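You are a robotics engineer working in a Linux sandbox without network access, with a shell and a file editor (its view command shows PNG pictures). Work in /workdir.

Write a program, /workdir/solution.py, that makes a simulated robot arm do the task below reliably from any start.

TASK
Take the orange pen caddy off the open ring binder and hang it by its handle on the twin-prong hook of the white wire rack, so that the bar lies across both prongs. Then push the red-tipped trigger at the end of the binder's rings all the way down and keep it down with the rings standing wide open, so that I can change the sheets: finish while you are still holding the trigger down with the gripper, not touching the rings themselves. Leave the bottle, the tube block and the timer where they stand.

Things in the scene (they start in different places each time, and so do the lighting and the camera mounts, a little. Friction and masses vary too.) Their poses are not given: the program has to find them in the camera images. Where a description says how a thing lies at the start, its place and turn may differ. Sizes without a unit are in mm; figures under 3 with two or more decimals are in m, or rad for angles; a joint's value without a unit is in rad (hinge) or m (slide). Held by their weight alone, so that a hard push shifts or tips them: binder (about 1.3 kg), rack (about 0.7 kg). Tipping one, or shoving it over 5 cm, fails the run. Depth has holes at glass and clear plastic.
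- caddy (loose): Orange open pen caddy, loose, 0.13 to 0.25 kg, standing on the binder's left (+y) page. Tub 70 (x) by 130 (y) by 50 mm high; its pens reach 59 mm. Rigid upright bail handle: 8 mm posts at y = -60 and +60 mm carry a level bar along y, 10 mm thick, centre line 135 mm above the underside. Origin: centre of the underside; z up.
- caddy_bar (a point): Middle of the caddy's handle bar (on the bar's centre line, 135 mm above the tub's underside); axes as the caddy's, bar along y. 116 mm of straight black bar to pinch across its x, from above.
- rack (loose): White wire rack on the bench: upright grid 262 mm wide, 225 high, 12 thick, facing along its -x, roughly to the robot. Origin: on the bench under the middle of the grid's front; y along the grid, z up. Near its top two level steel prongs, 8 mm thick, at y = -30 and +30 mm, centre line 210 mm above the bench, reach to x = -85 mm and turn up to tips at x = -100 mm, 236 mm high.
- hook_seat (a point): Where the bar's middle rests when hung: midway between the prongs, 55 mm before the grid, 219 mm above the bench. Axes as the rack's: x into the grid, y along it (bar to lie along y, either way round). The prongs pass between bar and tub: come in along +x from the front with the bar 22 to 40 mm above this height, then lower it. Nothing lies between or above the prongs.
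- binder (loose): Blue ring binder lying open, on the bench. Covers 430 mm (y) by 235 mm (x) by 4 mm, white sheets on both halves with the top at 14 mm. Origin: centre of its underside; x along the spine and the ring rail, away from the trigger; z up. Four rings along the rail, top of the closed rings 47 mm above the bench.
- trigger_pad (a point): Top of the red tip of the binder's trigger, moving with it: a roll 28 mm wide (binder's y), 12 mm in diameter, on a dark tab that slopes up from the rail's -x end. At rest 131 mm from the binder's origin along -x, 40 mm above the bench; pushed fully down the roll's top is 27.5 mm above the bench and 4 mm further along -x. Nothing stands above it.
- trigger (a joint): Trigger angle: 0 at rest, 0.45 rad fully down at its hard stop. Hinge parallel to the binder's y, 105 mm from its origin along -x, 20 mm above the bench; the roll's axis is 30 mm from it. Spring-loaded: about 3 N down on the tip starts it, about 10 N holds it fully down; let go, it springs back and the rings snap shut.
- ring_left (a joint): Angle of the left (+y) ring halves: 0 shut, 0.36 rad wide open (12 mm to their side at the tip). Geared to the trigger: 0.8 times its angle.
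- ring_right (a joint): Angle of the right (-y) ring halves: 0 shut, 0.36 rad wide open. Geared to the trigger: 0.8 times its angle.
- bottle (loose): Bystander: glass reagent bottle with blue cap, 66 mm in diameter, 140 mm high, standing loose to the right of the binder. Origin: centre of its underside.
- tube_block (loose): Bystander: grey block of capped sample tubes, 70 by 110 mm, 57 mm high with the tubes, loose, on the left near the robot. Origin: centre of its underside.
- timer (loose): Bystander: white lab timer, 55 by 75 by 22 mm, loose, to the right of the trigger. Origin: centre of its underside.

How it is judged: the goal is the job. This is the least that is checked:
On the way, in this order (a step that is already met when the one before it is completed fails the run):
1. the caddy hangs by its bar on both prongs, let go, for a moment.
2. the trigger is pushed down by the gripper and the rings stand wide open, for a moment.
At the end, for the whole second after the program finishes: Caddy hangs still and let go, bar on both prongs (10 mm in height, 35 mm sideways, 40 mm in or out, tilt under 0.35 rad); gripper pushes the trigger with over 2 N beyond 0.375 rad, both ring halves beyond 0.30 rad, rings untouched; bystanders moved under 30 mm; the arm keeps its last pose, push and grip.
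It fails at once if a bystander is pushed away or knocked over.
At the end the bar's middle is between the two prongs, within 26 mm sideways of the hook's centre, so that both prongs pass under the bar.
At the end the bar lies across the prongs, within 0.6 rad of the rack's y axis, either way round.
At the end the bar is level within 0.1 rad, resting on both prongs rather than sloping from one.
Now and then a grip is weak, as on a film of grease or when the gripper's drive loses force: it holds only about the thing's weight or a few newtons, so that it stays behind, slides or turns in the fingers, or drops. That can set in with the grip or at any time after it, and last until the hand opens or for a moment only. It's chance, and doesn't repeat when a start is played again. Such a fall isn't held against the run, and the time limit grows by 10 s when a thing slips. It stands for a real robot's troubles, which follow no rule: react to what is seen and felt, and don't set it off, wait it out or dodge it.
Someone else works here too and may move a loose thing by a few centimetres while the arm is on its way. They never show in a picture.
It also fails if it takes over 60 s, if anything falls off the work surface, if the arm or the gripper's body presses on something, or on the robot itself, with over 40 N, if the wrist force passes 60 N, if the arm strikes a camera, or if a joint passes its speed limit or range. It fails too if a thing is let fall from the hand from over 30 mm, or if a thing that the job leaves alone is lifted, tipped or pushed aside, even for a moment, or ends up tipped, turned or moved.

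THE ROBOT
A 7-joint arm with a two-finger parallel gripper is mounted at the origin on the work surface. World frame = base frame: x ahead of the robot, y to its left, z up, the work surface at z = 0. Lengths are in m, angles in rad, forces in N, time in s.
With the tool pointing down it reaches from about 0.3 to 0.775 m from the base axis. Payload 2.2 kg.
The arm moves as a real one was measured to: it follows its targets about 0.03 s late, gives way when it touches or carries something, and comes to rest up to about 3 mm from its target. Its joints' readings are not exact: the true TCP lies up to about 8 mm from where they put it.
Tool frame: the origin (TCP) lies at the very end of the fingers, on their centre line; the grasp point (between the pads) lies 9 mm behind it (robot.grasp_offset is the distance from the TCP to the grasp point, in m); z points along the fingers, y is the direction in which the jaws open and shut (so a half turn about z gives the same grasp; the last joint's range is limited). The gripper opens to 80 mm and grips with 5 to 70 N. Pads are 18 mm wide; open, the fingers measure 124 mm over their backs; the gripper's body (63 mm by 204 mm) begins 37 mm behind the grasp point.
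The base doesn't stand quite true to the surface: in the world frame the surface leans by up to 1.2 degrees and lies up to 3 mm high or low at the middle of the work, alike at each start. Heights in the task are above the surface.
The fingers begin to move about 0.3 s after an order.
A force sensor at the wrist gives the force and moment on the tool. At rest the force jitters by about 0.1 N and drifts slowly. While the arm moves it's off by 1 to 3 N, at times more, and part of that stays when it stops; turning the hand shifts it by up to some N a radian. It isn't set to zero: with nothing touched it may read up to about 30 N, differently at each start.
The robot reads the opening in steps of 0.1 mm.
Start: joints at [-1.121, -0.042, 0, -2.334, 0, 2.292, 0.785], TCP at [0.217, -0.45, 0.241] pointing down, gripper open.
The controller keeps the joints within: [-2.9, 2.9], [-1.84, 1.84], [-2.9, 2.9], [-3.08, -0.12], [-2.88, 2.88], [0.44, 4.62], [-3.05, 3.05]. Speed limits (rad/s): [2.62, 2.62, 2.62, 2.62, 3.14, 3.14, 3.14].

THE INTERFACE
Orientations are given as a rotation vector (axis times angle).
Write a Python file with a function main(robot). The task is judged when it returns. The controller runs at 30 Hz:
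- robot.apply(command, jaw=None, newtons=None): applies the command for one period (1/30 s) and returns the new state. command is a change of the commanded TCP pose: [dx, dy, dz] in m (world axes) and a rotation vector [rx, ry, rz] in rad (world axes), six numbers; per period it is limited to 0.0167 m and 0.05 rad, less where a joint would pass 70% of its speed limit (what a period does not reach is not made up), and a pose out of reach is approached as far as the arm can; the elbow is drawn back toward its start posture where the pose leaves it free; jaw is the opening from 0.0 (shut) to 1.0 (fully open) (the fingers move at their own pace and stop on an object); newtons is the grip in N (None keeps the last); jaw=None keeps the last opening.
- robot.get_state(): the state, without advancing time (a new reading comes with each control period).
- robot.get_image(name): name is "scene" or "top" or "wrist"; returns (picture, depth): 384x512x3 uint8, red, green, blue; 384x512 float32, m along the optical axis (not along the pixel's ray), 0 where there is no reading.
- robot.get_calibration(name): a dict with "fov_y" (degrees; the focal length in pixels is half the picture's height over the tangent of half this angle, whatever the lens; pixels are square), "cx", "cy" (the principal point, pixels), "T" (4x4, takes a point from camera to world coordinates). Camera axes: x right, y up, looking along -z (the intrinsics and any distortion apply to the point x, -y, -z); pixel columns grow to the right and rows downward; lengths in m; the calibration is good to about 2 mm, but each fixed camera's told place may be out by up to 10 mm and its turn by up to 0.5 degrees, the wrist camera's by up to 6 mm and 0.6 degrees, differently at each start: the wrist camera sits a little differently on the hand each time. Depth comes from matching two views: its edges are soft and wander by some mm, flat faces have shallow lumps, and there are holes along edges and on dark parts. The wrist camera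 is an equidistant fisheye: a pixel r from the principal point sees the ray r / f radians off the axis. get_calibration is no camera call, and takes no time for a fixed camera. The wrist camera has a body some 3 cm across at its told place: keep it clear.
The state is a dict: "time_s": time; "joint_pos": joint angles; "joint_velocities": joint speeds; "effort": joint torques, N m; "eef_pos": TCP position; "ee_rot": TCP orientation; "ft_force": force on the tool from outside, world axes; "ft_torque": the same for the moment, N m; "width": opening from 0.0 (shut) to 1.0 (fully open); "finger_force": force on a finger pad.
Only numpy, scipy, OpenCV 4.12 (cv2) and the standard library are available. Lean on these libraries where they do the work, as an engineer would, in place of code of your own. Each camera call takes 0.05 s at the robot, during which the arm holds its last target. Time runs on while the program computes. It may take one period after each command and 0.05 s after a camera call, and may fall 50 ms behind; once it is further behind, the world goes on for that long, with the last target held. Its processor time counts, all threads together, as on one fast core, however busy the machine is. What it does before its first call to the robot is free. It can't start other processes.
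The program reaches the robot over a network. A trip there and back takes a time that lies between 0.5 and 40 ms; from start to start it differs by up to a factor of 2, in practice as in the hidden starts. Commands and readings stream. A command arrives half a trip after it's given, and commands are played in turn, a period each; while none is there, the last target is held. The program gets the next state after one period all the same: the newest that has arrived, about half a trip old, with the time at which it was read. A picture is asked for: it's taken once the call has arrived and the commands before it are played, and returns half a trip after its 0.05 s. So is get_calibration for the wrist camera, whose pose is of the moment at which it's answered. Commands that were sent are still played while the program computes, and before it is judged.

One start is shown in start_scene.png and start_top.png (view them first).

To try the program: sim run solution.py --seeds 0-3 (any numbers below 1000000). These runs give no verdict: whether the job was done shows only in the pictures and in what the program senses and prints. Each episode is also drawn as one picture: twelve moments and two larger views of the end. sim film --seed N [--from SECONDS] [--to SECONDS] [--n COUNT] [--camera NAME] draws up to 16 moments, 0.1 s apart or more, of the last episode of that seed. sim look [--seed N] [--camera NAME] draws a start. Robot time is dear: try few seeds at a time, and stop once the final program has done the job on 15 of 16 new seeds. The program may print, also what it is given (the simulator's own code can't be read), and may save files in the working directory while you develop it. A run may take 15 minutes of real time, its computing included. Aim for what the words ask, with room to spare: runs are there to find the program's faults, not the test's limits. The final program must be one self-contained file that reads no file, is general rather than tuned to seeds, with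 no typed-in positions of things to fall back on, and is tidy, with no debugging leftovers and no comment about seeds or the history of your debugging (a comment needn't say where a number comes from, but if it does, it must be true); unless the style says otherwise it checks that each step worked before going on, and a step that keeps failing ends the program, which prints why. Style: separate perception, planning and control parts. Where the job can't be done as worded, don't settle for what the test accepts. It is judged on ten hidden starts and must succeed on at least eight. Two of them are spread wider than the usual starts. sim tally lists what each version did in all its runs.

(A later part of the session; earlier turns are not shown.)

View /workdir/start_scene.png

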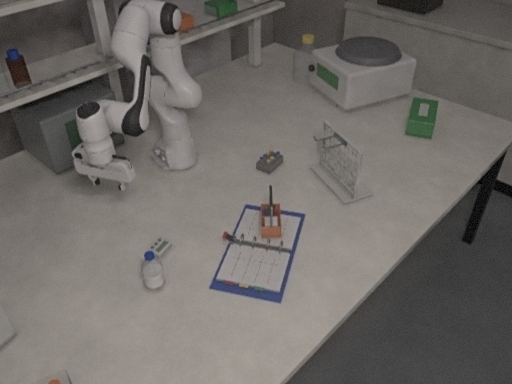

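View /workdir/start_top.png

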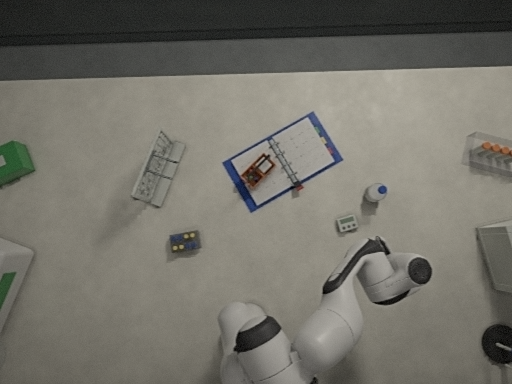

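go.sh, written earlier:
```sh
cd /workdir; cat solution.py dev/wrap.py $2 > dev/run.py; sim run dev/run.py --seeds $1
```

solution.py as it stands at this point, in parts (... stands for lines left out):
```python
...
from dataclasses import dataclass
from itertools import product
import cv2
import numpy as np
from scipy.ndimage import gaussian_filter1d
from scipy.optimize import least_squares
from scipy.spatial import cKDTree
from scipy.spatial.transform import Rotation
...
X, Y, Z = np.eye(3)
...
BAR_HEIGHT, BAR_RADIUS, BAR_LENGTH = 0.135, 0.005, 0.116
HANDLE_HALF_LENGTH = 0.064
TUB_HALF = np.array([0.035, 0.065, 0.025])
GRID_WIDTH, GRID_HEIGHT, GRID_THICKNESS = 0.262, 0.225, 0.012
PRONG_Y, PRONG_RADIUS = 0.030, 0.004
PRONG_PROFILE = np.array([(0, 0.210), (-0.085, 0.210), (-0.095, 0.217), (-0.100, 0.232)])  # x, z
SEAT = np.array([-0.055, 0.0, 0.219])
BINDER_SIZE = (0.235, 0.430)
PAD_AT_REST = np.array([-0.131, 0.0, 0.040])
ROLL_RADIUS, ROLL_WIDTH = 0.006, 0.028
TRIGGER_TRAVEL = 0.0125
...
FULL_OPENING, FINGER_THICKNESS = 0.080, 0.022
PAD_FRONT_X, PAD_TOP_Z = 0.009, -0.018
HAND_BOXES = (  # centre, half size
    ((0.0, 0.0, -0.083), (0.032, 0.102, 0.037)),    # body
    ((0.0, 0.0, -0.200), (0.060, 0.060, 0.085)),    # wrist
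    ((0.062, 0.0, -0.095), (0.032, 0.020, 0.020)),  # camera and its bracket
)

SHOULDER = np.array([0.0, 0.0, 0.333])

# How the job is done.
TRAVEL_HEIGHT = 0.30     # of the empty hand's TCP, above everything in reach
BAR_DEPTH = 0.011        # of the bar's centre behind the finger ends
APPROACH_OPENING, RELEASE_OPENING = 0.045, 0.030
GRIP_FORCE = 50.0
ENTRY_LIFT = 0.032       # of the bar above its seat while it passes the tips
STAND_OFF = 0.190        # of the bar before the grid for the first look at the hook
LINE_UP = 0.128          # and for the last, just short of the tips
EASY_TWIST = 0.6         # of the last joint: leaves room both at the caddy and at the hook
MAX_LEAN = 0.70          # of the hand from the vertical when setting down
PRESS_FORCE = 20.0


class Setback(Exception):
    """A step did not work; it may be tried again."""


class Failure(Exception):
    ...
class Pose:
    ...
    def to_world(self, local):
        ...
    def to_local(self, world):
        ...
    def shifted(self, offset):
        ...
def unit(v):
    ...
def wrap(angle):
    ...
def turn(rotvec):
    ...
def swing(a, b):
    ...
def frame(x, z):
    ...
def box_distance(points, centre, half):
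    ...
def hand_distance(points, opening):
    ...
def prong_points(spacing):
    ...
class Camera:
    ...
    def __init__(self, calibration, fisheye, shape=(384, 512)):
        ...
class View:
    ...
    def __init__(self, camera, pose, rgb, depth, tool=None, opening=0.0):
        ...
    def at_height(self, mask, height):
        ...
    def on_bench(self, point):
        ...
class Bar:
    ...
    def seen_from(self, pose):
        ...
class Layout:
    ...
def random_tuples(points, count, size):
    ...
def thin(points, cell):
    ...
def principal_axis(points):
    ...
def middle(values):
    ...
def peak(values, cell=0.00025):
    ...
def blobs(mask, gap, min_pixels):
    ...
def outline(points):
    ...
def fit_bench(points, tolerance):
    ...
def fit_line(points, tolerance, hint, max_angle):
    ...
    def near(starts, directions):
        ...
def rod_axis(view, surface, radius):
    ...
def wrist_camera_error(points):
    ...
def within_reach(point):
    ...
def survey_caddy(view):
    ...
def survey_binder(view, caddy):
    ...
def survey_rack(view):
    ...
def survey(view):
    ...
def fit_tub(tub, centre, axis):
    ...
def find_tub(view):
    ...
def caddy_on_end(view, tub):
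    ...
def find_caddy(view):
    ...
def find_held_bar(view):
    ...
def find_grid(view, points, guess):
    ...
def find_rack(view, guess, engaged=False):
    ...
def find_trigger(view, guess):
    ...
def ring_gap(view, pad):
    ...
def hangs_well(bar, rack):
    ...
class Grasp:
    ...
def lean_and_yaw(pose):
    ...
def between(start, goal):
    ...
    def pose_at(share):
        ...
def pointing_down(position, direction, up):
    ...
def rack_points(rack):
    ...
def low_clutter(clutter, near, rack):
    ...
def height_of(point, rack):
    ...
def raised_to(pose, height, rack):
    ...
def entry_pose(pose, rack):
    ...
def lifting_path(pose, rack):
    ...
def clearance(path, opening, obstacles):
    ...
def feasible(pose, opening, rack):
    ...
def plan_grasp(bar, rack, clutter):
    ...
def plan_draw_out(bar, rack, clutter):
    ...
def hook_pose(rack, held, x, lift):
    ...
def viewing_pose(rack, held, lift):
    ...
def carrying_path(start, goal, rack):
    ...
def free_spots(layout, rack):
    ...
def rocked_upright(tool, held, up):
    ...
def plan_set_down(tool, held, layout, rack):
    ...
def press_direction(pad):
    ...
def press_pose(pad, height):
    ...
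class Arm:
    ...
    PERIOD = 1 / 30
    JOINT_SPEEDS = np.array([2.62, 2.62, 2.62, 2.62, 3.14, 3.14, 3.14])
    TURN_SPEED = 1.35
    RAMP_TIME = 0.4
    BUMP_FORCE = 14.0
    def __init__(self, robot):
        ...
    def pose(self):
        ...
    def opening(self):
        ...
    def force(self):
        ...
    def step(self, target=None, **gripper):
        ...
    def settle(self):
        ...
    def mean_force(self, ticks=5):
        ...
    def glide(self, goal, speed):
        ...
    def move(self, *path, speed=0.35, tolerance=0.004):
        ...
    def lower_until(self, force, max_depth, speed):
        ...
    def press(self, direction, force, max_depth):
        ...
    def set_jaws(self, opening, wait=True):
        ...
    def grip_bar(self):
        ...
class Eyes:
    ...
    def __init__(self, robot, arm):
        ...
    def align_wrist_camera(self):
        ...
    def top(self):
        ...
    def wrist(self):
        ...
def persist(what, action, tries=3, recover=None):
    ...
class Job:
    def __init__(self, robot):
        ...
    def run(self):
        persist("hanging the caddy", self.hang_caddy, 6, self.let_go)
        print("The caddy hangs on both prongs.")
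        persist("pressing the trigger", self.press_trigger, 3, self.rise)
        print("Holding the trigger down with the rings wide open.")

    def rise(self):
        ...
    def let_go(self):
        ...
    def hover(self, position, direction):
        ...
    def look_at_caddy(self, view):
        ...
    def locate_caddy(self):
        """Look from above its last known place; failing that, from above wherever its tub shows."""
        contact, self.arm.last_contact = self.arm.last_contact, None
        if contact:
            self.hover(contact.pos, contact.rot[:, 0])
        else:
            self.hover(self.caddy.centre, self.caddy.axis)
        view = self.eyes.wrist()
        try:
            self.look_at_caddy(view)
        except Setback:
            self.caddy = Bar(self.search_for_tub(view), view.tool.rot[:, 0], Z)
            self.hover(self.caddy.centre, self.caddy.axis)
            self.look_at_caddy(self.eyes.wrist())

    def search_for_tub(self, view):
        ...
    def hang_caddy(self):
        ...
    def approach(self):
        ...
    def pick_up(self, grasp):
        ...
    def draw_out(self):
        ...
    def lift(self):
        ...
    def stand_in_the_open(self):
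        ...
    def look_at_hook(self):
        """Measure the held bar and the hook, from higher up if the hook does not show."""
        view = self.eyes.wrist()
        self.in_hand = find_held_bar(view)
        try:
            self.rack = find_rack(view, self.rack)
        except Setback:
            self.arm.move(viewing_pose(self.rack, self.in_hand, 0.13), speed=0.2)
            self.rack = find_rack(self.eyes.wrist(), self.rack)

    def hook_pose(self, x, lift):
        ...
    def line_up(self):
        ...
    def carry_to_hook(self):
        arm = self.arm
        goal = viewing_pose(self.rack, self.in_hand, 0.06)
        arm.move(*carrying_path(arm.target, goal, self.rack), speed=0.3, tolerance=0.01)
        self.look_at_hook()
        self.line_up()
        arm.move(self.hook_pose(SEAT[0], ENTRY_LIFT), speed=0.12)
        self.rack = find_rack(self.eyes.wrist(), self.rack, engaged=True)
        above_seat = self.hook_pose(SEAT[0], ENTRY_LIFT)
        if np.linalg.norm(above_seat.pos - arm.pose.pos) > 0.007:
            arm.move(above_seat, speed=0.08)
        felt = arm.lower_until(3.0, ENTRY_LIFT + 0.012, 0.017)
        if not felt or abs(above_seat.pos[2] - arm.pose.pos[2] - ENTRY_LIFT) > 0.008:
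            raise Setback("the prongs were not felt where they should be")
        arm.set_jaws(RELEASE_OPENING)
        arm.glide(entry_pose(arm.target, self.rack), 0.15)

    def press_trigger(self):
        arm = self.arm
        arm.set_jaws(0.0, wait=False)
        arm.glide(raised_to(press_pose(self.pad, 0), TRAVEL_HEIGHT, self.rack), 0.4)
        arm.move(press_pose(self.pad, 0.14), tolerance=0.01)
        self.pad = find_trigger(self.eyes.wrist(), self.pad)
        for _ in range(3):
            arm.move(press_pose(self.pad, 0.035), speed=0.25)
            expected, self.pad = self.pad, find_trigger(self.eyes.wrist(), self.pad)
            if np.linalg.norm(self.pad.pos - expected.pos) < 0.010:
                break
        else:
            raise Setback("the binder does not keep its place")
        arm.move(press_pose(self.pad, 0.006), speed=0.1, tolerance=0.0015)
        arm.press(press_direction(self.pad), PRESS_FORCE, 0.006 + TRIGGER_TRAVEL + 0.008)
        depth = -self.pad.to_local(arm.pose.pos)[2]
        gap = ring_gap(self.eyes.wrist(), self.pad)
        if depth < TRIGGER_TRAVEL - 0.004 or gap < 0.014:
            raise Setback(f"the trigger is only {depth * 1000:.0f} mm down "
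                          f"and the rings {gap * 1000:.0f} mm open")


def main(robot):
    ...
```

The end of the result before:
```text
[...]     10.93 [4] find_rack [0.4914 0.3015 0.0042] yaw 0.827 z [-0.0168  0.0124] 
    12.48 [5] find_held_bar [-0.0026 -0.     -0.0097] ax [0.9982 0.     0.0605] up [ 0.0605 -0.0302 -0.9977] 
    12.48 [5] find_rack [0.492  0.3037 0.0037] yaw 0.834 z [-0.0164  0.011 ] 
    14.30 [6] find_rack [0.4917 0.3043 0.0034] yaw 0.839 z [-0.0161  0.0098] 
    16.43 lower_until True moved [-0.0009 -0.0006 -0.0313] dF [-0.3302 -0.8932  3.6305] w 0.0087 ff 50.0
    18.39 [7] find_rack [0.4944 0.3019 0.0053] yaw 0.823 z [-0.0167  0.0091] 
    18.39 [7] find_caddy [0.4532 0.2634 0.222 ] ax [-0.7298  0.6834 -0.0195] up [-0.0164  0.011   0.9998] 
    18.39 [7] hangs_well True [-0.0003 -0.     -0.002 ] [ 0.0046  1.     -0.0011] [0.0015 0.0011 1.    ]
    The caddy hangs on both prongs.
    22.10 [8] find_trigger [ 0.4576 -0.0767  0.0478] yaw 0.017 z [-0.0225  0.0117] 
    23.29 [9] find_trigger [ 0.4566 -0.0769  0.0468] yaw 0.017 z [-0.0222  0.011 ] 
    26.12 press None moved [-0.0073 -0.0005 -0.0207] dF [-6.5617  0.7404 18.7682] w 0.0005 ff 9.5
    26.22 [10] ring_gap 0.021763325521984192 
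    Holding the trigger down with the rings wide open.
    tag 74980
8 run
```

```bash
cd /workdir; cat > dev/dS.py <<'E'

_hp=hook_pose
def hook_pose(rack,held,x,lift):
    p=_hp(rack,held,x,lift);c=p.to_world(held.centre);R=turn(rack.rot[:,1]*.08)
    return Pose(c+R@(p.pos-c),R@p.rot)
def _swing(s):
    for rep in range(4):
        o=[];t=s.arm.state['time_s']
        for i in range(9):
            v=s.eyes.wrist();P=s.rack.to_local(v.points[v.orange&v.valid]);o.append(P[:,:2].mean(0)*1e3);_R.imgs.pop()
        print('swing',t,np.round(np.array(o).T[0],1))
        for i in range(60): s.arm.step()
    raise Failure('test over')
Job.press_trigger=_swing
E
bash dev/go.sh 8-8 dev/dS.py | tail -14
```

```text
    13.97 [6] find_rack [0.4781 0.2895 0.0033] yaw 0.912 z [-0.0257  0.0049] 
    16.23 lower_until True moved [-0.0006 -0.0005 -0.032 ] dF [-0.6505 -0.4843  4.0848] w 0.0087 ff 50.0
    18.49 [7] find_rack [0.4787 0.2898 0.0043] yaw 0.915 z [-0.0254  0.0047] 
    18.49 [7] find_caddy [0.4394 0.2464 0.2209] ax [-0.7937  0.6081 -0.0167] up [-0.0343 -0.0172  0.9993] 
    18.49 [7] hangs_well True [-0.0008 -0.0003 -0.0016] [-0.0022  1.      0.0063] [-0.0228 -0.0063  0.9997]
    The caddy hangs on both prongs.
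    swing 18.4917 [-61.7 -61.2 -55.5 -49.1 -45.8 -47.7 -53.7 -59.9 -61.3]
    swing 21.4 [-59.5 -54.2 -48.8 -47.4 -49.8 -54.9 -59.9 -59.6 -55.1]
    swing 24.25 [-52.3 -49.5 -48.5 -50.5 -55.5 -58.5 -57.9 -54.3 -50.5]
    swing 27.0917 [-50.1 -50.1 -51.4 -55.1 -57.2 -56.4 -53.1 -50.  -49.9]
    Stopped: test over
    tag 04893
seed 8 drawn, picture: /workdir/pics/film_47_8.png
1 run
```

```bash
cd /workdir; python3 - <<'E'
exec(open('dev/ed.py').read())
between("        self.rack = find_rack(self.eyes.wrist(), self.rack, engaged=True)","        felt =",'''        view = self.eyes.wrist()
        self.in_hand, self.rack = find_held_bar(view), find_rack(view, self.rack, engaged=True)
        above_seat = self.hook_pose(SEAT[0], ENTRY_LIFT)
        if np.linalg.norm(above_seat.pos - arm.pose.pos) > 0.005 or between(arm.pose, above_seat)[1] > 0.025:
            arm.move(above_seat, speed=0.08)
''')
rep('''        print("The caddy hangs on both prongs.")
''','''        persist("watching the caddy come to rest", self.await_stillness)
        print("The caddy hangs on both prongs.")
''')
rep("    def press_trigger",'''    def await_stillness(self):
        """Watch the tub over whole swings until it is calm, for as long as time allows."""
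        while True:
            sway = np.ptp([self.rack.to_local(find_tub(self.eyes.wrist()).mean(0))[0] for _ in range(7)])
            if sway < CALM_SWAY:
                return
            if self.arm.state["time_s"] > LATEST_TRIGGER_START:
                print(f"The caddy still sways by {sway * 1000:.0f} mm; there is no time to wait longer.")
                return

    def press_trigger''')
rep("PRESS_FORCE = 20.0\n","CALM_SWAY = 0.004        # of the hanging tub, from side to side\nLATEST_TRIGGER_START = 38.0\nPRESS_FORCE = 20.0\n")
rep("BAR_DEPTH = 0.011 ","BAR_DEPTH = 0.0115")
save()
E
cat solution.py; awk 'length>110' solution.py | wc -l
```

```text
"""Hang the pen caddy on the rack's hook, then hold the binder's trigger down.

The top camera gives a rough layout; every contact is aimed from a fresh,
close look with the wrist camera. Parts: geometry, perception, planning,
control, and the task that ties them together. Units: m, rad, N, s.
"""
from dataclasses import dataclass
from itertools import product

import cv2
import numpy as np
from scipy.ndimage import gaussian_filter1d
from scipy.optimize import least_squares
from scipy.spatial import cKDTree
from scipy.spatial.transform import Rotation

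cv2.setNumThreads(1)

X, Y, Z = np.eye(3)

# Sizes of the things.
BAR_HEIGHT, BAR_RADIUS, BAR_LENGTH = 0.135, 0.005, 0.116
HANDLE_HALF_LENGTH = 0.064
TUB_HALF = np.array([0.035, 0.065, 0.025])
GRID_WIDTH, GRID_HEIGHT, GRID_THICKNESS = 0.262, 0.225, 0.012
PRONG_Y, PRONG_RADIUS = 0.030, 0.004
PRONG_PROFILE = np.array([(0, 0.210), (-0.085, 0.210), (-0.095, 0.217), (-0.100, 0.232)])  # x, z
SEAT = np.array([-0.055, 0.0, 0.219])
BINDER_SIZE = (0.235, 0.430)
PAD_AT_REST = np.array([-0.131, 0.0, 0.040])
ROLL_RADIUS, ROLL_WIDTH = 0.006, 0.028
TRIGGER_TRAVEL = 0.0125

# Sizes of the hand, in the tool frame.
FULL_OPENING, FINGER_THICKNESS = 0.080, 0.022
PAD_FRONT_X, PAD_TOP_Z = 0.009, -0.018
HAND_BOXES = (  # centre, half size
    ((0.0, 0.0, -0.083), (0.032, 0.102, 0.037)),    # body
    ((0.0, 0.0, -0.200), (0.060, 0.060, 0.085)),    # wrist
    ((0.062, 0.0, -0.095), (0.032, 0.020, 0.020)),  # camera and its bracket
)

SHOULDER = np.array([0.0, 0.0, 0.333])

# How the job is done.
TRAVEL_HEIGHT = 0.30     # of the empty hand's TCP, above everything in reach
BAR_DEPTH = 0.0115       # of the bar's centre behind the finger ends
APPROACH_OPENING, RELEASE_OPENING = 0.045, 0.030
GRIP_FORCE = 50.0
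ENTRY_LIFT = 0.032       # of the bar above its seat while it passes the tips
STAND_OFF = 0.190        # of the bar before the grid for the first look at the hook
LINE_UP = 0.128          # and for the last, just short of the tips
EASY_TWIST = 0.6         # of the last joint: leaves room both at the caddy and at the hook
MAX_LEAN = 0.70          # of the hand from the vertical when setting down
CALM_SWAY = 0.004        # of the hanging tub, from side to side
LATEST_TRIGGER_START = 38.0
PRESS_FORCE = 20.0


class Setback(Exception):
    """A step did not work; it may be tried again."""


class Failure(Exception):
    """A step keeps failing; the program ends."""


# ---------------------------------------------------------------- geometry

@dataclass
class Pose:
    pos: np.ndarray
    rot: np.ndarray

    def to_world(self, local):
        return np.asarray(local) @ self.rot.T + self.pos

    def to_local(self, world):
        return (np.asarray(world) - self.pos) @ self.rot

    def shifted(self, offset):
        return Pose(self.pos + offset, self.rot)


def unit(v):
    return v / np.linalg.norm(v, axis=-1, keepdims=True)


def wrap(angle):
    return (angle + np.pi) % (2 * np.pi) - np.pi


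def turn(rotvec):
    return Rotation.from_rotvec(rotvec).as_matrix()


def swing(a, b):
    """Rotation vector of the shortest turn from unit vector a to b."""
    axis = np.cross(a, b)
    sine = np.linalg.norm(axis)
    return axis * np.arctan2(sine, a @ b) / max(sine, 1e-9)


def frame(x, z):
    """Rotation with the given z axis and an x axis as near to x as can be."""
    y = unit(np.cross(z, x))
    return np.column_stack([np.cross(y, z), y, z])


def box_distance(points, centre, half):
    return np.linalg.norm(np.maximum(np.abs(points - centre) - half, 0), axis=-1)


def hand_distance(points, opening):
    """Distance of points in the tool frame from the hand."""
    mirrored = np.where([False, True, False], np.abs(points), points)
    finger = ((0.0, (opening + FINGER_THICKNESS) / 2, -0.023),
              (0.011, FINGER_THICKNESS / 2, 0.023))
    return np.min([box_distance(mirrored, *box) for box in (finger, *HAND_BOXES)], axis=0)


def prong_points(spacing):
    """Points along the centre lines of both prongs, in the rack's frame."""
    xz = np.vstack([np.linspace(a, b, int(np.linalg.norm(b - a) / spacing) + 2)
                    for a, b in zip(PRONG_PROFILE, PRONG_PROFILE[1:])])
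    return np.vstack([np.insert(xz, 1, y, axis=1) for y in (-PRONG_Y, PRONG_Y)])


# -------------------------------------------------------------- perception

class Camera:
    """The lens of one camera: a ray of unit depth for each pixel."""

    def __init__(self, calibration, fisheye, shape=(384, 512)):
        focal = 0.5 * shape[0] / np.tan(np.radians(calibration["fov_y"]) / 2)
        rows, cols = np.indices(shape)
        xy = np.stack([cols - calibration["cx"], calibration["cy"] - rows], -1) / focal
        if fisheye:
            angle = np.linalg.norm(xy, axis=-1, keepdims=True) + 1e-9
            xy *= np.tan(angle) / angle
        self.rays = np.dstack([xy, -np.ones(shape)])


class View:
    """One picture as world points, colour masks and heights above the bench."""

    def __init__(self, camera, pose, rgb, depth, tool=None, opening=0.0):
        self.origin, self.tool = pose.pos, tool
        self.rays = camera.rays @ pose.rot.T
        self.points = pose.pos + self.rays * depth[..., None]
        self.hand = np.zeros(depth.shape, bool)
        if tool is not None:
            near = (depth > 0) & (depth < 0.17)
            self.hand[near] = hand_distance(tool.to_local(self.points[near]), opening) < 0.003
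            self.hand = cv2.dilate(self.hand.view(np.uint8), np.ones((5, 5), np.uint8)) > 0
        self.valid = (depth > 0) & ~self.hand

        sample = self.points[::6, ::6][self.valid[::6, ::6]]
        sample = sample[(np.abs(sample[:, 2]) < 0.06) & (np.hypot(*sample[:, :2].T) < 1.0)]
        self.up, self.level = fit_bench(sample, 0.008 if tool is None else 0.002)
        self.height = self.points @ self.up - self.level

        bench_colour = np.median(rgb[::4, ::4][(self.valid & (np.abs(self.height) < 0.01))[::4, ::4]], 0)
        balanced = (rgb / bench_colour).astype(np.float32)
        hue, saturation, value = cv2.split(cv2.cvtColor(balanced, cv2.COLOR_RGB2HSV))
        hue = (hue + 180) % 360 - 180
        self.blueness = saturation * (np.abs(hue + 135) < 30)
        coloured = (saturation > (0.2 if tool is None else 0.3)) & (value > 0.2)  # paler from afar
        self.orange = coloured & (hue > 7) & (hue < 38)
        self.red = coloured & (hue > -22) & (hue < 10)
        self.dark = (value < 0.55) & ~self.orange

    def at_height(self, mask, height):
        """Where the rays of the masked pixels reach a height above the bench."""
        rays = self.rays[mask]
        reach = (self.level + height - self.origin @ self.up) / (rays @ self.up)
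        return self.origin + rays * reach[:, None]

    def on_bench(self, point):
        return point - self.up * (point @ self.up - self.level)


@dataclass
class Bar:
    """The caddy, given by its bar's middle, its direction and the caddy's up."""
    centre: np.ndarray
    axis: np.ndarray
    up: np.ndarray

    def seen_from(self, pose):
        return Bar(pose.to_local(self.centre), self.axis @ pose.rot, self.up @ pose.rot)


@dataclass
class Layout:
    binder: Pose
    caddy: Bar
    rack: Pose
    clutter: np.ndarray  # points of everything that stands on the bench, but the caddy


def random_tuples(points, count, size):
    picks = np.random.default_rng(0).integers(len(points), size=(size, count))
    return points[picks]


def thin(points, cell):
    """One point to each cell of a grid."""
    keys = np.floor(points / cell).astype(np.int64) @ 4096 ** np.arange(points.shape[1])
    return points[np.unique(keys, return_index=True)[1]]


def principal_axis(points):
    return np.linalg.eigh(np.cov(points.T))[1][:, -1]


def middle(values):
    """Midpoint and length of the range of values, stray ones aside."""
    low, high = np.percentile(values, [1, 99])
    return (low + high) / 2, high - low


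def peak(values, cell=0.00025):
    counts, edges = np.histogram(values, np.arange(values.min(), values.max() + 2 * cell, cell))
    return edges[np.argmax(gaussian_filter1d(counts.astype(float), 2, mode="constant"))] + cell / 2


def blobs(mask, gap, min_pixels):
    """Connected parts of a mask, bridging small gaps, largest first."""
    _, labels = cv2.connectedComponents(cv2.dilate(mask.astype(np.uint8), np.ones((gap, gap), np.uint8)))
    areas = np.bincount(labels[mask], minlength=1)
    return [(labels == i) & mask for i in np.argsort(-areas) if areas[i] >= min_pixels]


def outline(points):
    """Smallest rectangle seen from above: centre, long direction, width, length."""
    centre, (a, b), degrees = cv2.minAreaRect((points[:, :2] * 1000).astype(np.float32))
    direction = turn(Z * (np.radians(degrees) + (np.pi / 2 if b > a else 0))) @ X
    return (np.array([centre[0] / 1000, centre[1] / 1000, np.median(points[:, 2])]),
            direction, min(a, b) / 1000, max(a, b) / 1000)


def fit_bench(points, tolerance):
    """Normal and offset of the largest level plane."""
    if len(points) < 50:
        raise Setback("the bench is not in view")
    a, b, c = random_tuples(points, 120, 3)
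    normals = np.cross(b - a, c - a)
    normals /= np.linalg.norm(normals, axis=1, keepdims=True) + 1e-12
    inliers = np.abs(normals @ points.T - np.sum(normals * a, 1)[:, None]) < tolerance
    flat = points[inliers[np.argmax(inliers.sum(1) * (np.abs(normals[:, 2]) > 0.997))]]
    normal = np.linalg.eigh(np.cov(flat.T))[1][:, 0]
    normal *= np.sign(normal[2])
    return normal, flat.mean(0) @ normal


def fit_line(points, tolerance, hint, max_angle):
    """Points of the fullest straight line running near a given direction, or None."""
    if len(points) < 15:
        return None
    a, b = random_tuples(points, 300, 2)
    lengths = np.linalg.norm(b - a, axis=1)
    keep = (lengths > 0.02) & (np.abs((b - a) @ hint) > np.cos(max_angle) * lengths)
    if not keep.any():
        return None

    def near(starts, directions):
        offsets = points - starts[:, None]
        along = np.einsum("lpk,lk->lp", offsets, directions)
        return np.sum(offsets ** 2, -1) - along ** 2 < tolerance ** 2

    inliers = near(a[keep], unit(b[keep] - a[keep]))
    line = points[inliers[np.argmax(inliers.sum(1))]]
    for _ in range(2):
        line = points[near(line.mean(0)[None], principal_axis(line)[None])[0]]
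    return line if len(line) >= 12 else None


def rod_axis(view, surface, radius):
    """A point on the axis of a round rod, and its direction, from its visible side."""
    axis, centre = principal_axis(surface), surface.mean(0)
    inward = centre - view.origin
    return centre + unit(inward - axis * (inward @ axis)) * radius * np.pi / 4, axis


def wrist_camera_error(points):
    """How far the open fingers' pads appear from their true place (tool frame)."""
    x, y, z = points.T
    pads = (np.abs(np.abs(y) - 0.043) < 0.013) & (np.abs(x) < 0.02) & (z > -0.028) & (z < 0.005)
    if pads.sum() < 300:
        raise Setback("the fingers are not in the wrist camera's view")
    top, front = peak(z[pads]), peak(x[pads])
    faces = pads & (z > top + 0.002) & (x < front - 0.002)
    centre = (peak(y[faces & (y > 0)]) + peak(y[faces & (y < 0)])) / 2
    error = np.array([front - PAD_FRONT_X, centre, top - PAD_TOP_Z])
    if np.abs(error).max() > 0.009:
        raise Setback("the fingers are not where they should be in the wrist camera's view")
    return error


def within_reach(point):
    return 0.2 < np.hypot(*point[:2]) < 0.9 and point[0] > 0


def survey_caddy(view):
    """Rough place of the caddy in the top view, as if it stood on the bench."""
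    found = []
    for blob in blobs(view.orange | view.red, 3, 120):
        centre, direction, width, length = outline(view.at_height(blob, 2 * TUB_HALF[2]))
        if within_reach(centre) and 0.06 < length < 0.19 and width > 0.035:
            found.append(Bar(view.on_bench(centre) + view.up * BAR_HEIGHT, direction, view.up))
    if not found:
        raise Setback("the caddy is not in the top camera's view")
    return min(found, key=lambda bar: np.hypot(*bar.centre[:2]))


def survey_binder(view, caddy):
    """The binder: the best match of its blue border on a map of the bench round the caddy."""
    cell, size = 0.007, 140
    corner = caddy.centre[:2] - cell * size / 2
    places = view.at_height(view.blueness >= 0, 0.004)[:, :2] - corner
    sums, counts = (np.histogram2d(*places.T, size, [(0, cell * size)] * 2, weights=weights)[0]
                    for weights in (np.minimum(view.blueness, 0.35).ravel(), None))
    blue = (sums / np.maximum(counts, 1)).astype(np.float32)
    offsets = np.dstack([*(np.indices((75, 75)) - 37) * cell, np.zeros((75, 75))])
    half = np.divide(BINDER_SIZE, 2)
    matches = []
    for yaw in np.arange(0, np.pi, 0.04):
        local = np.abs(offsets @ turn(Z * yaw))[..., :2]
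        border = np.all(local < half, -1) & np.any(local > half - (0.010, 0.030), -1)
        scores = cv2.matchTemplate(blue, border.astype(np.float32), cv2.TM_CCOEFF_NORMED)
        matches.append((scores.max(), yaw, np.unravel_index(scores.argmax(), scores.shape)))
    score, yaw, index = max(matches)
    if score < 0.3:
        raise Setback("the binder is not in the top camera's view")
    centre = view.on_bench(np.r_[corner + (np.array(index) + 37.5) * cell, 0])
    spine, left, _ = turn(Z * yaw).T
    return Pose(centre, frame(spine * np.sign(left @ (caddy.centre - centre)), view.up))


def survey_rack(view):
    """The rack, from the top rail of its grid."""
    found = []
    for blob in blobs(view.valid & (view.height > 0.14) & (view.height < 0.26), 11, 50):
        points = view.at_height(blob, GRID_HEIGHT)
        if len(points) < 15 or not within_reach(points.mean(0)):
            continue
        rail = fit_line(points[::1 + len(points) // 600], 0.011, X, np.pi / 2)
        if rail is not None:
            centre, _, _, length = outline(rail)
            misfit = abs(length - GRID_WIDTH) + 0.1 * (1 - len(rail) / min(len(points), 600))
            found.append((misfit, centre, unit(np.cross(principal_axis(rail), Z))))
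    misfit, centre, inward = min(found, key=lambda f: f[0], default=(np.inf, None, None))
    if misfit > 0.12:
        raise Setback("the rack is not in the top camera's view")
    inward *= np.sign(inward @ centre)
    return Pose(view.on_bench(centre - inward * GRID_THICKNESS / 2), frame(inward, view.up))


def survey(view):
    caddy = survey_caddy(view)
    binder = survey_binder(view, caddy)
    standing = view.points[view.valid & (view.height > 0.02) & (view.height < 0.26)]
    standing = standing[np.linalg.norm((standing - caddy.centre)[:, :2], axis=1) > 0.09]
    return Layout(binder, caddy, survey_rack(view), thin(standing, 0.01))


def fit_tub(tub, centre, axis):
    """The caddy's up that best lays its tub on the points, and the share of them it explains."""
    tub = tub[::1 + len(tub) // 500] - centre
    mean_up = unit(np.cross(axis, np.cross(axis, tub.mean(0))))
< truncated lines 372-831 >
...eed, angle / self.TURN_SPEED) * ticks_per_second))
        ramp = np.hanning(2 + round(min(self.RAMP_TIME * ticks_per_second, 4 + 2 * cruise)))[1:-1]
        rates = np.convolve(np.ones(cruise), ramp)
        expected = np.array([self.force, self.free_force])
        shares, tick, pace = np.r_[0, np.cumsum(rates) / rates.sum()], 0.0, 1.0
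        while tick < len(rates):
            haste = np.max(np.abs(self.state["joint_velocities"]) / self.JOINT_SPEEDS) / 0.55
            pace = np.clip(pace / max(haste, 0.8) ** 0.4, 0.25, 1.0)
            tick += pace
            share = np.interp(tick, np.arange(len(shares)), shares)
            self.step(pose_at(share))
            if np.linalg.norm(self.force - expected, axis=1).min() > self.BUMP_FORCE + 3 * angle * share:
                for back in np.linspace(0, min(share, 0.01 / max(distance, 0.1)), 5):
                    self.step(pose_at(share - back))
                raise Setback("the hand bumped into something")

    def move(self, *path, speed=0.35, tolerance=0.004):
        """Follow a path, then trim away what the arm has not reached."""
        for goal in path:
            self.glide(goal, speed)
        for trims_left in (2, 1, 0):
            self.settle()
            pose = self.pose
            miss = np.linalg.norm(goal.pos - pose.pos)
            twist = Rotation.from_matrix(goal.rot @ pose.rot.T).magnitude()
            if (miss < tolerance and twist < 0.02) or not trims_left:
                break
            self.target = pose
            self.glide(goal, 0.1)

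    def lower_until(self, force, max_depth, speed):
        """Go straight down until the tool is pushed up; says whether it was."""
        unloaded = self.mean_force()[2]
        for _ in range(round(max_depth / speed / self.PERIOD)):
            self.step(self.target.shifted(-Z * speed * self.PERIOD))
            if self.force[2] - unloaded > force:
                return True
        return False

    def press(self, direction, force, max_depth):
        """Go down along a direction of unit descent until the tool bears a steady force."""
        unloaded, start = self.mean_force()[2], self.pose.pos
        for _ in range(200):
            shortfall = force - (self.force[2] - unloaded)
            if abs(shortfall) < 1.5 and abs(force - (self.mean_force()[2] - unloaded)) < 2.0:
                return
            depth = start[2] - self.pose.pos[2]
            if depth > max_depth:
                raise Setback("the fingers missed the trigger")
            drift = (self.pose.pos - start - direction * depth) * [1, 1, 0]
            sink = np.clip(0.0015 * shortfall, -0.01, 0.022) * self.PERIOD
            self.step(self.target.shifted(direction * sink - 0.05 * drift))
        raise Setback("the push on the trigger did not become steady")

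    def set_jaws(self, opening, wait=True):
        self.holding = False
        self.step(jaw=opening / FULL_OPENING, newtons=GRIP_FORCE)
        for _ in range(60 if wait else 0):
            if abs(self.opening - opening) < 0.002:
                return
            self.step()
        if wait:
            raise Setback("the fingers did not reach their opening")

    def grip_bar(self):
        self.set_jaws(0.0, wait=False)
        openings = []
        for _ in range(60):
            self.step()
            openings.append(self.opening)
            if len(openings) > 14 and np.ptp(openings[-4:]) < 0.0003:
                break
        if abs(self.opening - 2 * BAR_RADIUS) > 0.004:
            raise Setback("the fingers did not close on the bar")
        if self.state["finger_force"] < 0.3 * GRIP_FORCE:
            raise Setback("the grip on the bar is weak")
        self.holding = True


class Eyes:
    """Takes views; the wrist camera's place on the hand is checked against the fingers."""

    def __init__(self, robot, arm):
        self.robot, self.arm = robot, arm
        top, wrist = robot.get_calibration("top"), robot.get_calibration("wrist")
        self.top_camera, self.wrist_camera = Camera(top, False), Camera(wrist, True)
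        self.top_pose = Pose(top["T"][:3, 3], top["T"][:3, :3])
        tool = arm.pose
        self.mount = Pose(tool.to_local(wrist["T"][:3, 3]), tool.rot.T @ wrist["T"][:3, :3])

    def align_wrist_camera(self):
        depth = self.robot.get_image("wrist")[1]
        points = self.mount.to_world((self.wrist_camera.rays * depth[..., None])[depth > 0])
        self.mount = self.mount.shifted(-wrist_camera_error(points))

    def top(self):
        return View(self.top_camera, self.top_pose, *self.robot.get_image("top"))

    def wrist(self):
        rgb, depth = self.robot.get_image("wrist")
        self.arm.step()
        tool = self.arm.pose
        camera = Pose(tool.to_world(self.mount.pos), tool.rot @ self.mount.rot)
        return View(self.wrist_camera, camera, rgb, depth, tool, self.arm.opening)


# -------------------------------------------------------------------- task

def persist(what, action, tries=3, recover=None):
    """Repeat an action through its setbacks; give up if it keeps failing."""
    for attempt in range(tries):
        try:
            if attempt and recover:
                recover()
            return action()
        except Setback as setback:
            reason = str(setback)
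            print(f"{what}: {reason}")
    raise Failure(f"{what} failed {tries} times, last because {reason}")


class Job:
    def __init__(self, robot):
        self.arm = Arm(robot)
        self.eyes = Eyes(robot, self.arm)
        self.home = self.arm.pose
        persist("aligning the wrist camera", self.eyes.align_wrist_camera)
        self.layout = persist("surveying the bench", lambda: survey(self.eyes.top()))
        self.rack, self.caddy = self.layout.rack, self.layout.caddy
        self.in_hand = None
        self.pad = Pose(self.layout.binder.to_world(PAD_AT_REST), self.layout.binder.rot)

    def run(self):
        persist("hanging the caddy", self.hang_caddy, 6, self.let_go)
        persist("watching the caddy come to rest", self.await_stillness)
        print("The caddy hangs on both prongs.")
        persist("pressing the trigger", self.press_trigger, 3, self.rise)
        print("Holding the trigger down with the rings wide open.")

    def rise(self):
        self.arm.move(entry_pose(self.arm.pose, self.rack), tolerance=0.01)

    def let_go(self):
        """After a setback: stand the caddy down if it is still held, and get clear."""
        if self.arm.holding:
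            self.lift()
            self.stand_in_the_open()
        self.arm.set_jaws(max(self.arm.opening, RELEASE_OPENING))
        self.rise()

    def hover(self, position, direction):
        level = direction if abs(direction[2]) < 0.8 else self.arm.target.rot[:, 0]
        pose = pointing_down(position, level, self.rack.rot[:, 2])
        self.arm.move(raised_to(pose, TRAVEL_HEIGHT, self.rack), speed=0.4, tolerance=0.01)

    def look_at_caddy(self, view):
        """Update the caddy, and the rack too if it shows."""
        try:
            self.rack = find_rack(view, self.rack)
        except Setback:
            self.rack = Pose(self.rack.pos, frame(self.rack.rot[:, 0], view.up))
        self.caddy = find_caddy(view)

    def locate_caddy(self):
        """Look from above its last known place; failing that, from above wherever its tub shows."""
        contact, self.arm.last_contact = self.arm.last_contact, None
        if contact:
            self.hover(contact.pos, contact.rot[:, 0])
        else:
            self.hover(self.caddy.centre, self.caddy.axis)
        view = self.eyes.wrist()
        try:
            self.look_at_caddy(view)
        except Setback:
            self.caddy = Bar(self.search_for_tub(view), view.tool.rot[:, 0], Z)
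            self.hover(self.caddy.centre, self.caddy.axis)
            self.look_at_caddy(self.eyes.wrist())

    def search_for_tub(self, view):
        """Where the tub shows in a wrist view, or else to the top camera with the arm out of its way."""
        try:
            return find_tub(view).mean(0)
        except Setback:
            self.hover(self.home.pos, self.home.rot[:, 0])
            return survey_caddy(self.eyes.top()).centre

    def hang_caddy(self):
        for _ in range(5):
            self.locate_caddy()
            if hangs_well(self.caddy, self.rack):
                return
            grasp = self.approach()
            if grasp is None:
                self.draw_out()
                continue
            self.pick_up(grasp)
            if grasp.square:
                self.carry_to_hook()
            else:
                self.stand_in_the_open()
        raise Setback("the caddy does not hang on both prongs")

    def approach(self):
        """Come close to the bar and look again until it is where it was expected."""
        arm = self.arm
        for _ in range(3):
            grasp = plan_grasp(self.caddy, self.rack, self.layout.clutter)
            if grasp is None:
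                return None
            arm.set_jaws(grasp.opening, wait=False)
            near = grasp.pose.shifted(-grasp.pose.rot[:, 2] * 0.035)
            if between(arm.target, near)[1] > 0.3 or not grasp.square:
                arm.glide(entry_pose(arm.target, self.rack), 0.25)
                arm.glide(entry_pose(grasp.pose, self.rack), 0.3)
            arm.move(near, speed=0.25)
            expected = self.caddy
            self.look_at_caddy(self.eyes.wrist())
            shift = self.caddy.centre - expected.centre
            if np.linalg.norm(shift) < 0.010 and abs(self.caddy.axis @ expected.axis) > np.cos(0.08):
                return Grasp(grasp.pose.shifted(shift), grasp.opening, grasp.square)
        raise Setback("the caddy does not keep its place")

    def pick_up(self, grasp):
        self.arm.move(grasp.pose, speed=0.06, tolerance=0.002)
        self.arm.grip_bar()
        self.in_hand = self.caddy.seen_from(self.arm.pose)
        self.lift()

    def draw_out(self):
        """Pull a caddy that has fallen against the rack to where its bar can be gripped."""
        entry, start, end, leave = plan_draw_out(self.caddy, self.rack, self.layout.clutter)
        self.arm.set_jaws(0.0, wait=False)
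        self.arm.move(entry_pose(self.arm.target, self.rack), entry, start, speed=0.25)
        self.arm.glide(end, 0.08)
        self.arm.glide(leave, 0.2)
        self.arm.set_jaws(RELEASE_OPENING, wait=False)
        self.arm.last_contact = Pose(end.pos, frame(self.caddy.axis, -Z))

    def lift(self):
        for pose in lifting_path(self.arm.target, self.rack):
            self.arm.glide(pose, 0.2)

    def stand_in_the_open(self):
        """Put down a caddy that could only be gripped askew, where it can be gripped squarely."""
        arm = self.arm
        arm.move(*plan_set_down(arm.target, self.in_hand, self.layout, self.rack), speed=0.25, tolerance=0.01)
        if not arm.lower_until(4.0, 0.07, 0.035):
            raise Setback("the caddy did not come to stand on the bench")
        # A caddy left on its edge rocks upright: go with its bar, or it hooks on the lower finger.
        arm.set_jaws(2 * BAR_RADIUS + 0.006)
        arm.glide(rocked_upright(arm.target, self.in_hand, self.rack.rot[:, 2]), 0.1)
        arm.last_contact = arm.target
        self.rise()
        arm.set_jaws(APPROACH_OPENING, wait=False)

    def look_at_hook(self):
        """Measure the held bar and the hook, from higher up if the hook does not show."""
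        view = self.eyes.wrist()
        self.in_hand = find_held_bar(view)
        try:
            self.rack = find_rack(view, self.rack)
        except Setback:
            self.arm.move(viewing_pose(self.rack, self.in_hand, 0.13), speed=0.2)
            self.rack = find_rack(self.eyes.wrist(), self.rack)

    def hook_pose(self, x, lift):
        return hook_pose(self.rack, self.in_hand, x, lift)

    def line_up(self):
        for _ in range(3):
            self.arm.move(self.hook_pose(-LINE_UP, ENTRY_LIFT), speed=0.18, tolerance=0.006)
            self.look_at_hook()
            if np.linalg.norm(self.hook_pose(-LINE_UP, ENTRY_LIFT).pos - self.arm.pose.pos) < 0.009:
                return
        raise Setback("the bar could not be lined up with the hook")

    def carry_to_hook(self):
        arm = self.arm
        goal = viewing_pose(self.rack, self.in_hand, 0.06)
        arm.move(*carrying_path(arm.target, goal, self.rack), speed=0.3, tolerance=0.01)
        self.look_at_hook()
        self.line_up()
        arm.move(self.hook_pose(SEAT[0], ENTRY_LIFT), speed=0.12)
        view = self.eyes.wrist()
        self.in_hand, self.rack = find_held_bar(view), find_rack(view, self.rack, engaged=True)
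        above_seat = self.hook_pose(SEAT[0], ENTRY_LIFT)
        if np.linalg.norm(above_seat.pos - arm.pose.pos) > 0.005 or between(arm.pose, above_seat)[1] > 0.025:
            arm.move(above_seat, speed=0.08)
        felt = arm.lower_until(3.0, ENTRY_LIFT + 0.012, 0.017)
        if not felt or abs(above_seat.pos[2] - arm.pose.pos[2] - ENTRY_LIFT) > 0.008:
            raise Setback("the prongs were not felt where they should be")
        arm.set_jaws(RELEASE_OPENING)
        arm.glide(entry_pose(arm.target, self.rack), 0.15)

    def await_stillness(self):
        """Watch the tub over whole swings until it is calm, for as long as time allows."""
        while True:
            sway = np.ptp([self.rack.to_local(find_tub(self.eyes.wrist()).mean(0))[0] for _ in range(7)])
            if sway < CALM_SWAY:
                return
            if self.arm.state["time_s"] > LATEST_TRIGGER_START:
                print(f"The caddy still sways by {sway * 1000:.0f} mm; there is no time to wait longer.")
                return

    def press_trigger(self):
        arm = self.arm
        arm.set_jaws(0.0, wait=False)
        arm.glide(raised_to(press_pose(self.pad, 0), TRAVEL_HEIGHT, self.rack), 0.4)
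        arm.move(press_pose(self.pad, 0.14), tolerance=0.01)
        self.pad = find_trigger(self.eyes.wrist(), self.pad)
        for _ in range(3):
            arm.move(press_pose(self.pad, 0.035), speed=0.25)
            expected, self.pad = self.pad, find_trigger(self.eyes.wrist(), self.pad)
            if np.linalg.norm(self.pad.pos - expected.pos) < 0.010:
                break
        else:
            raise Setback("the binder does not keep its place")
        arm.move(press_pose(self.pad, 0.006), speed=0.1, tolerance=0.0015)
        arm.press(press_direction(self.pad), PRESS_FORCE, 0.006 + TRIGGER_TRAVEL + 0.008)
        depth = -self.pad.to_local(arm.pose.pos)[2]
        gap = ring_gap(self.eyes.wrist(), self.pad)
        if depth < TRIGGER_TRAVEL - 0.004 or gap < 0.014:
            raise Setback(f"the trigger is only {depth * 1000:.0f} mm down "
                          f"and the rings {gap * 1000:.0f} mm open")


def main(robot):
    try:
        Job(robot).run()
    except (Failure, Setback) as reason:
        print(f"Stopped: {reason}")
2
```

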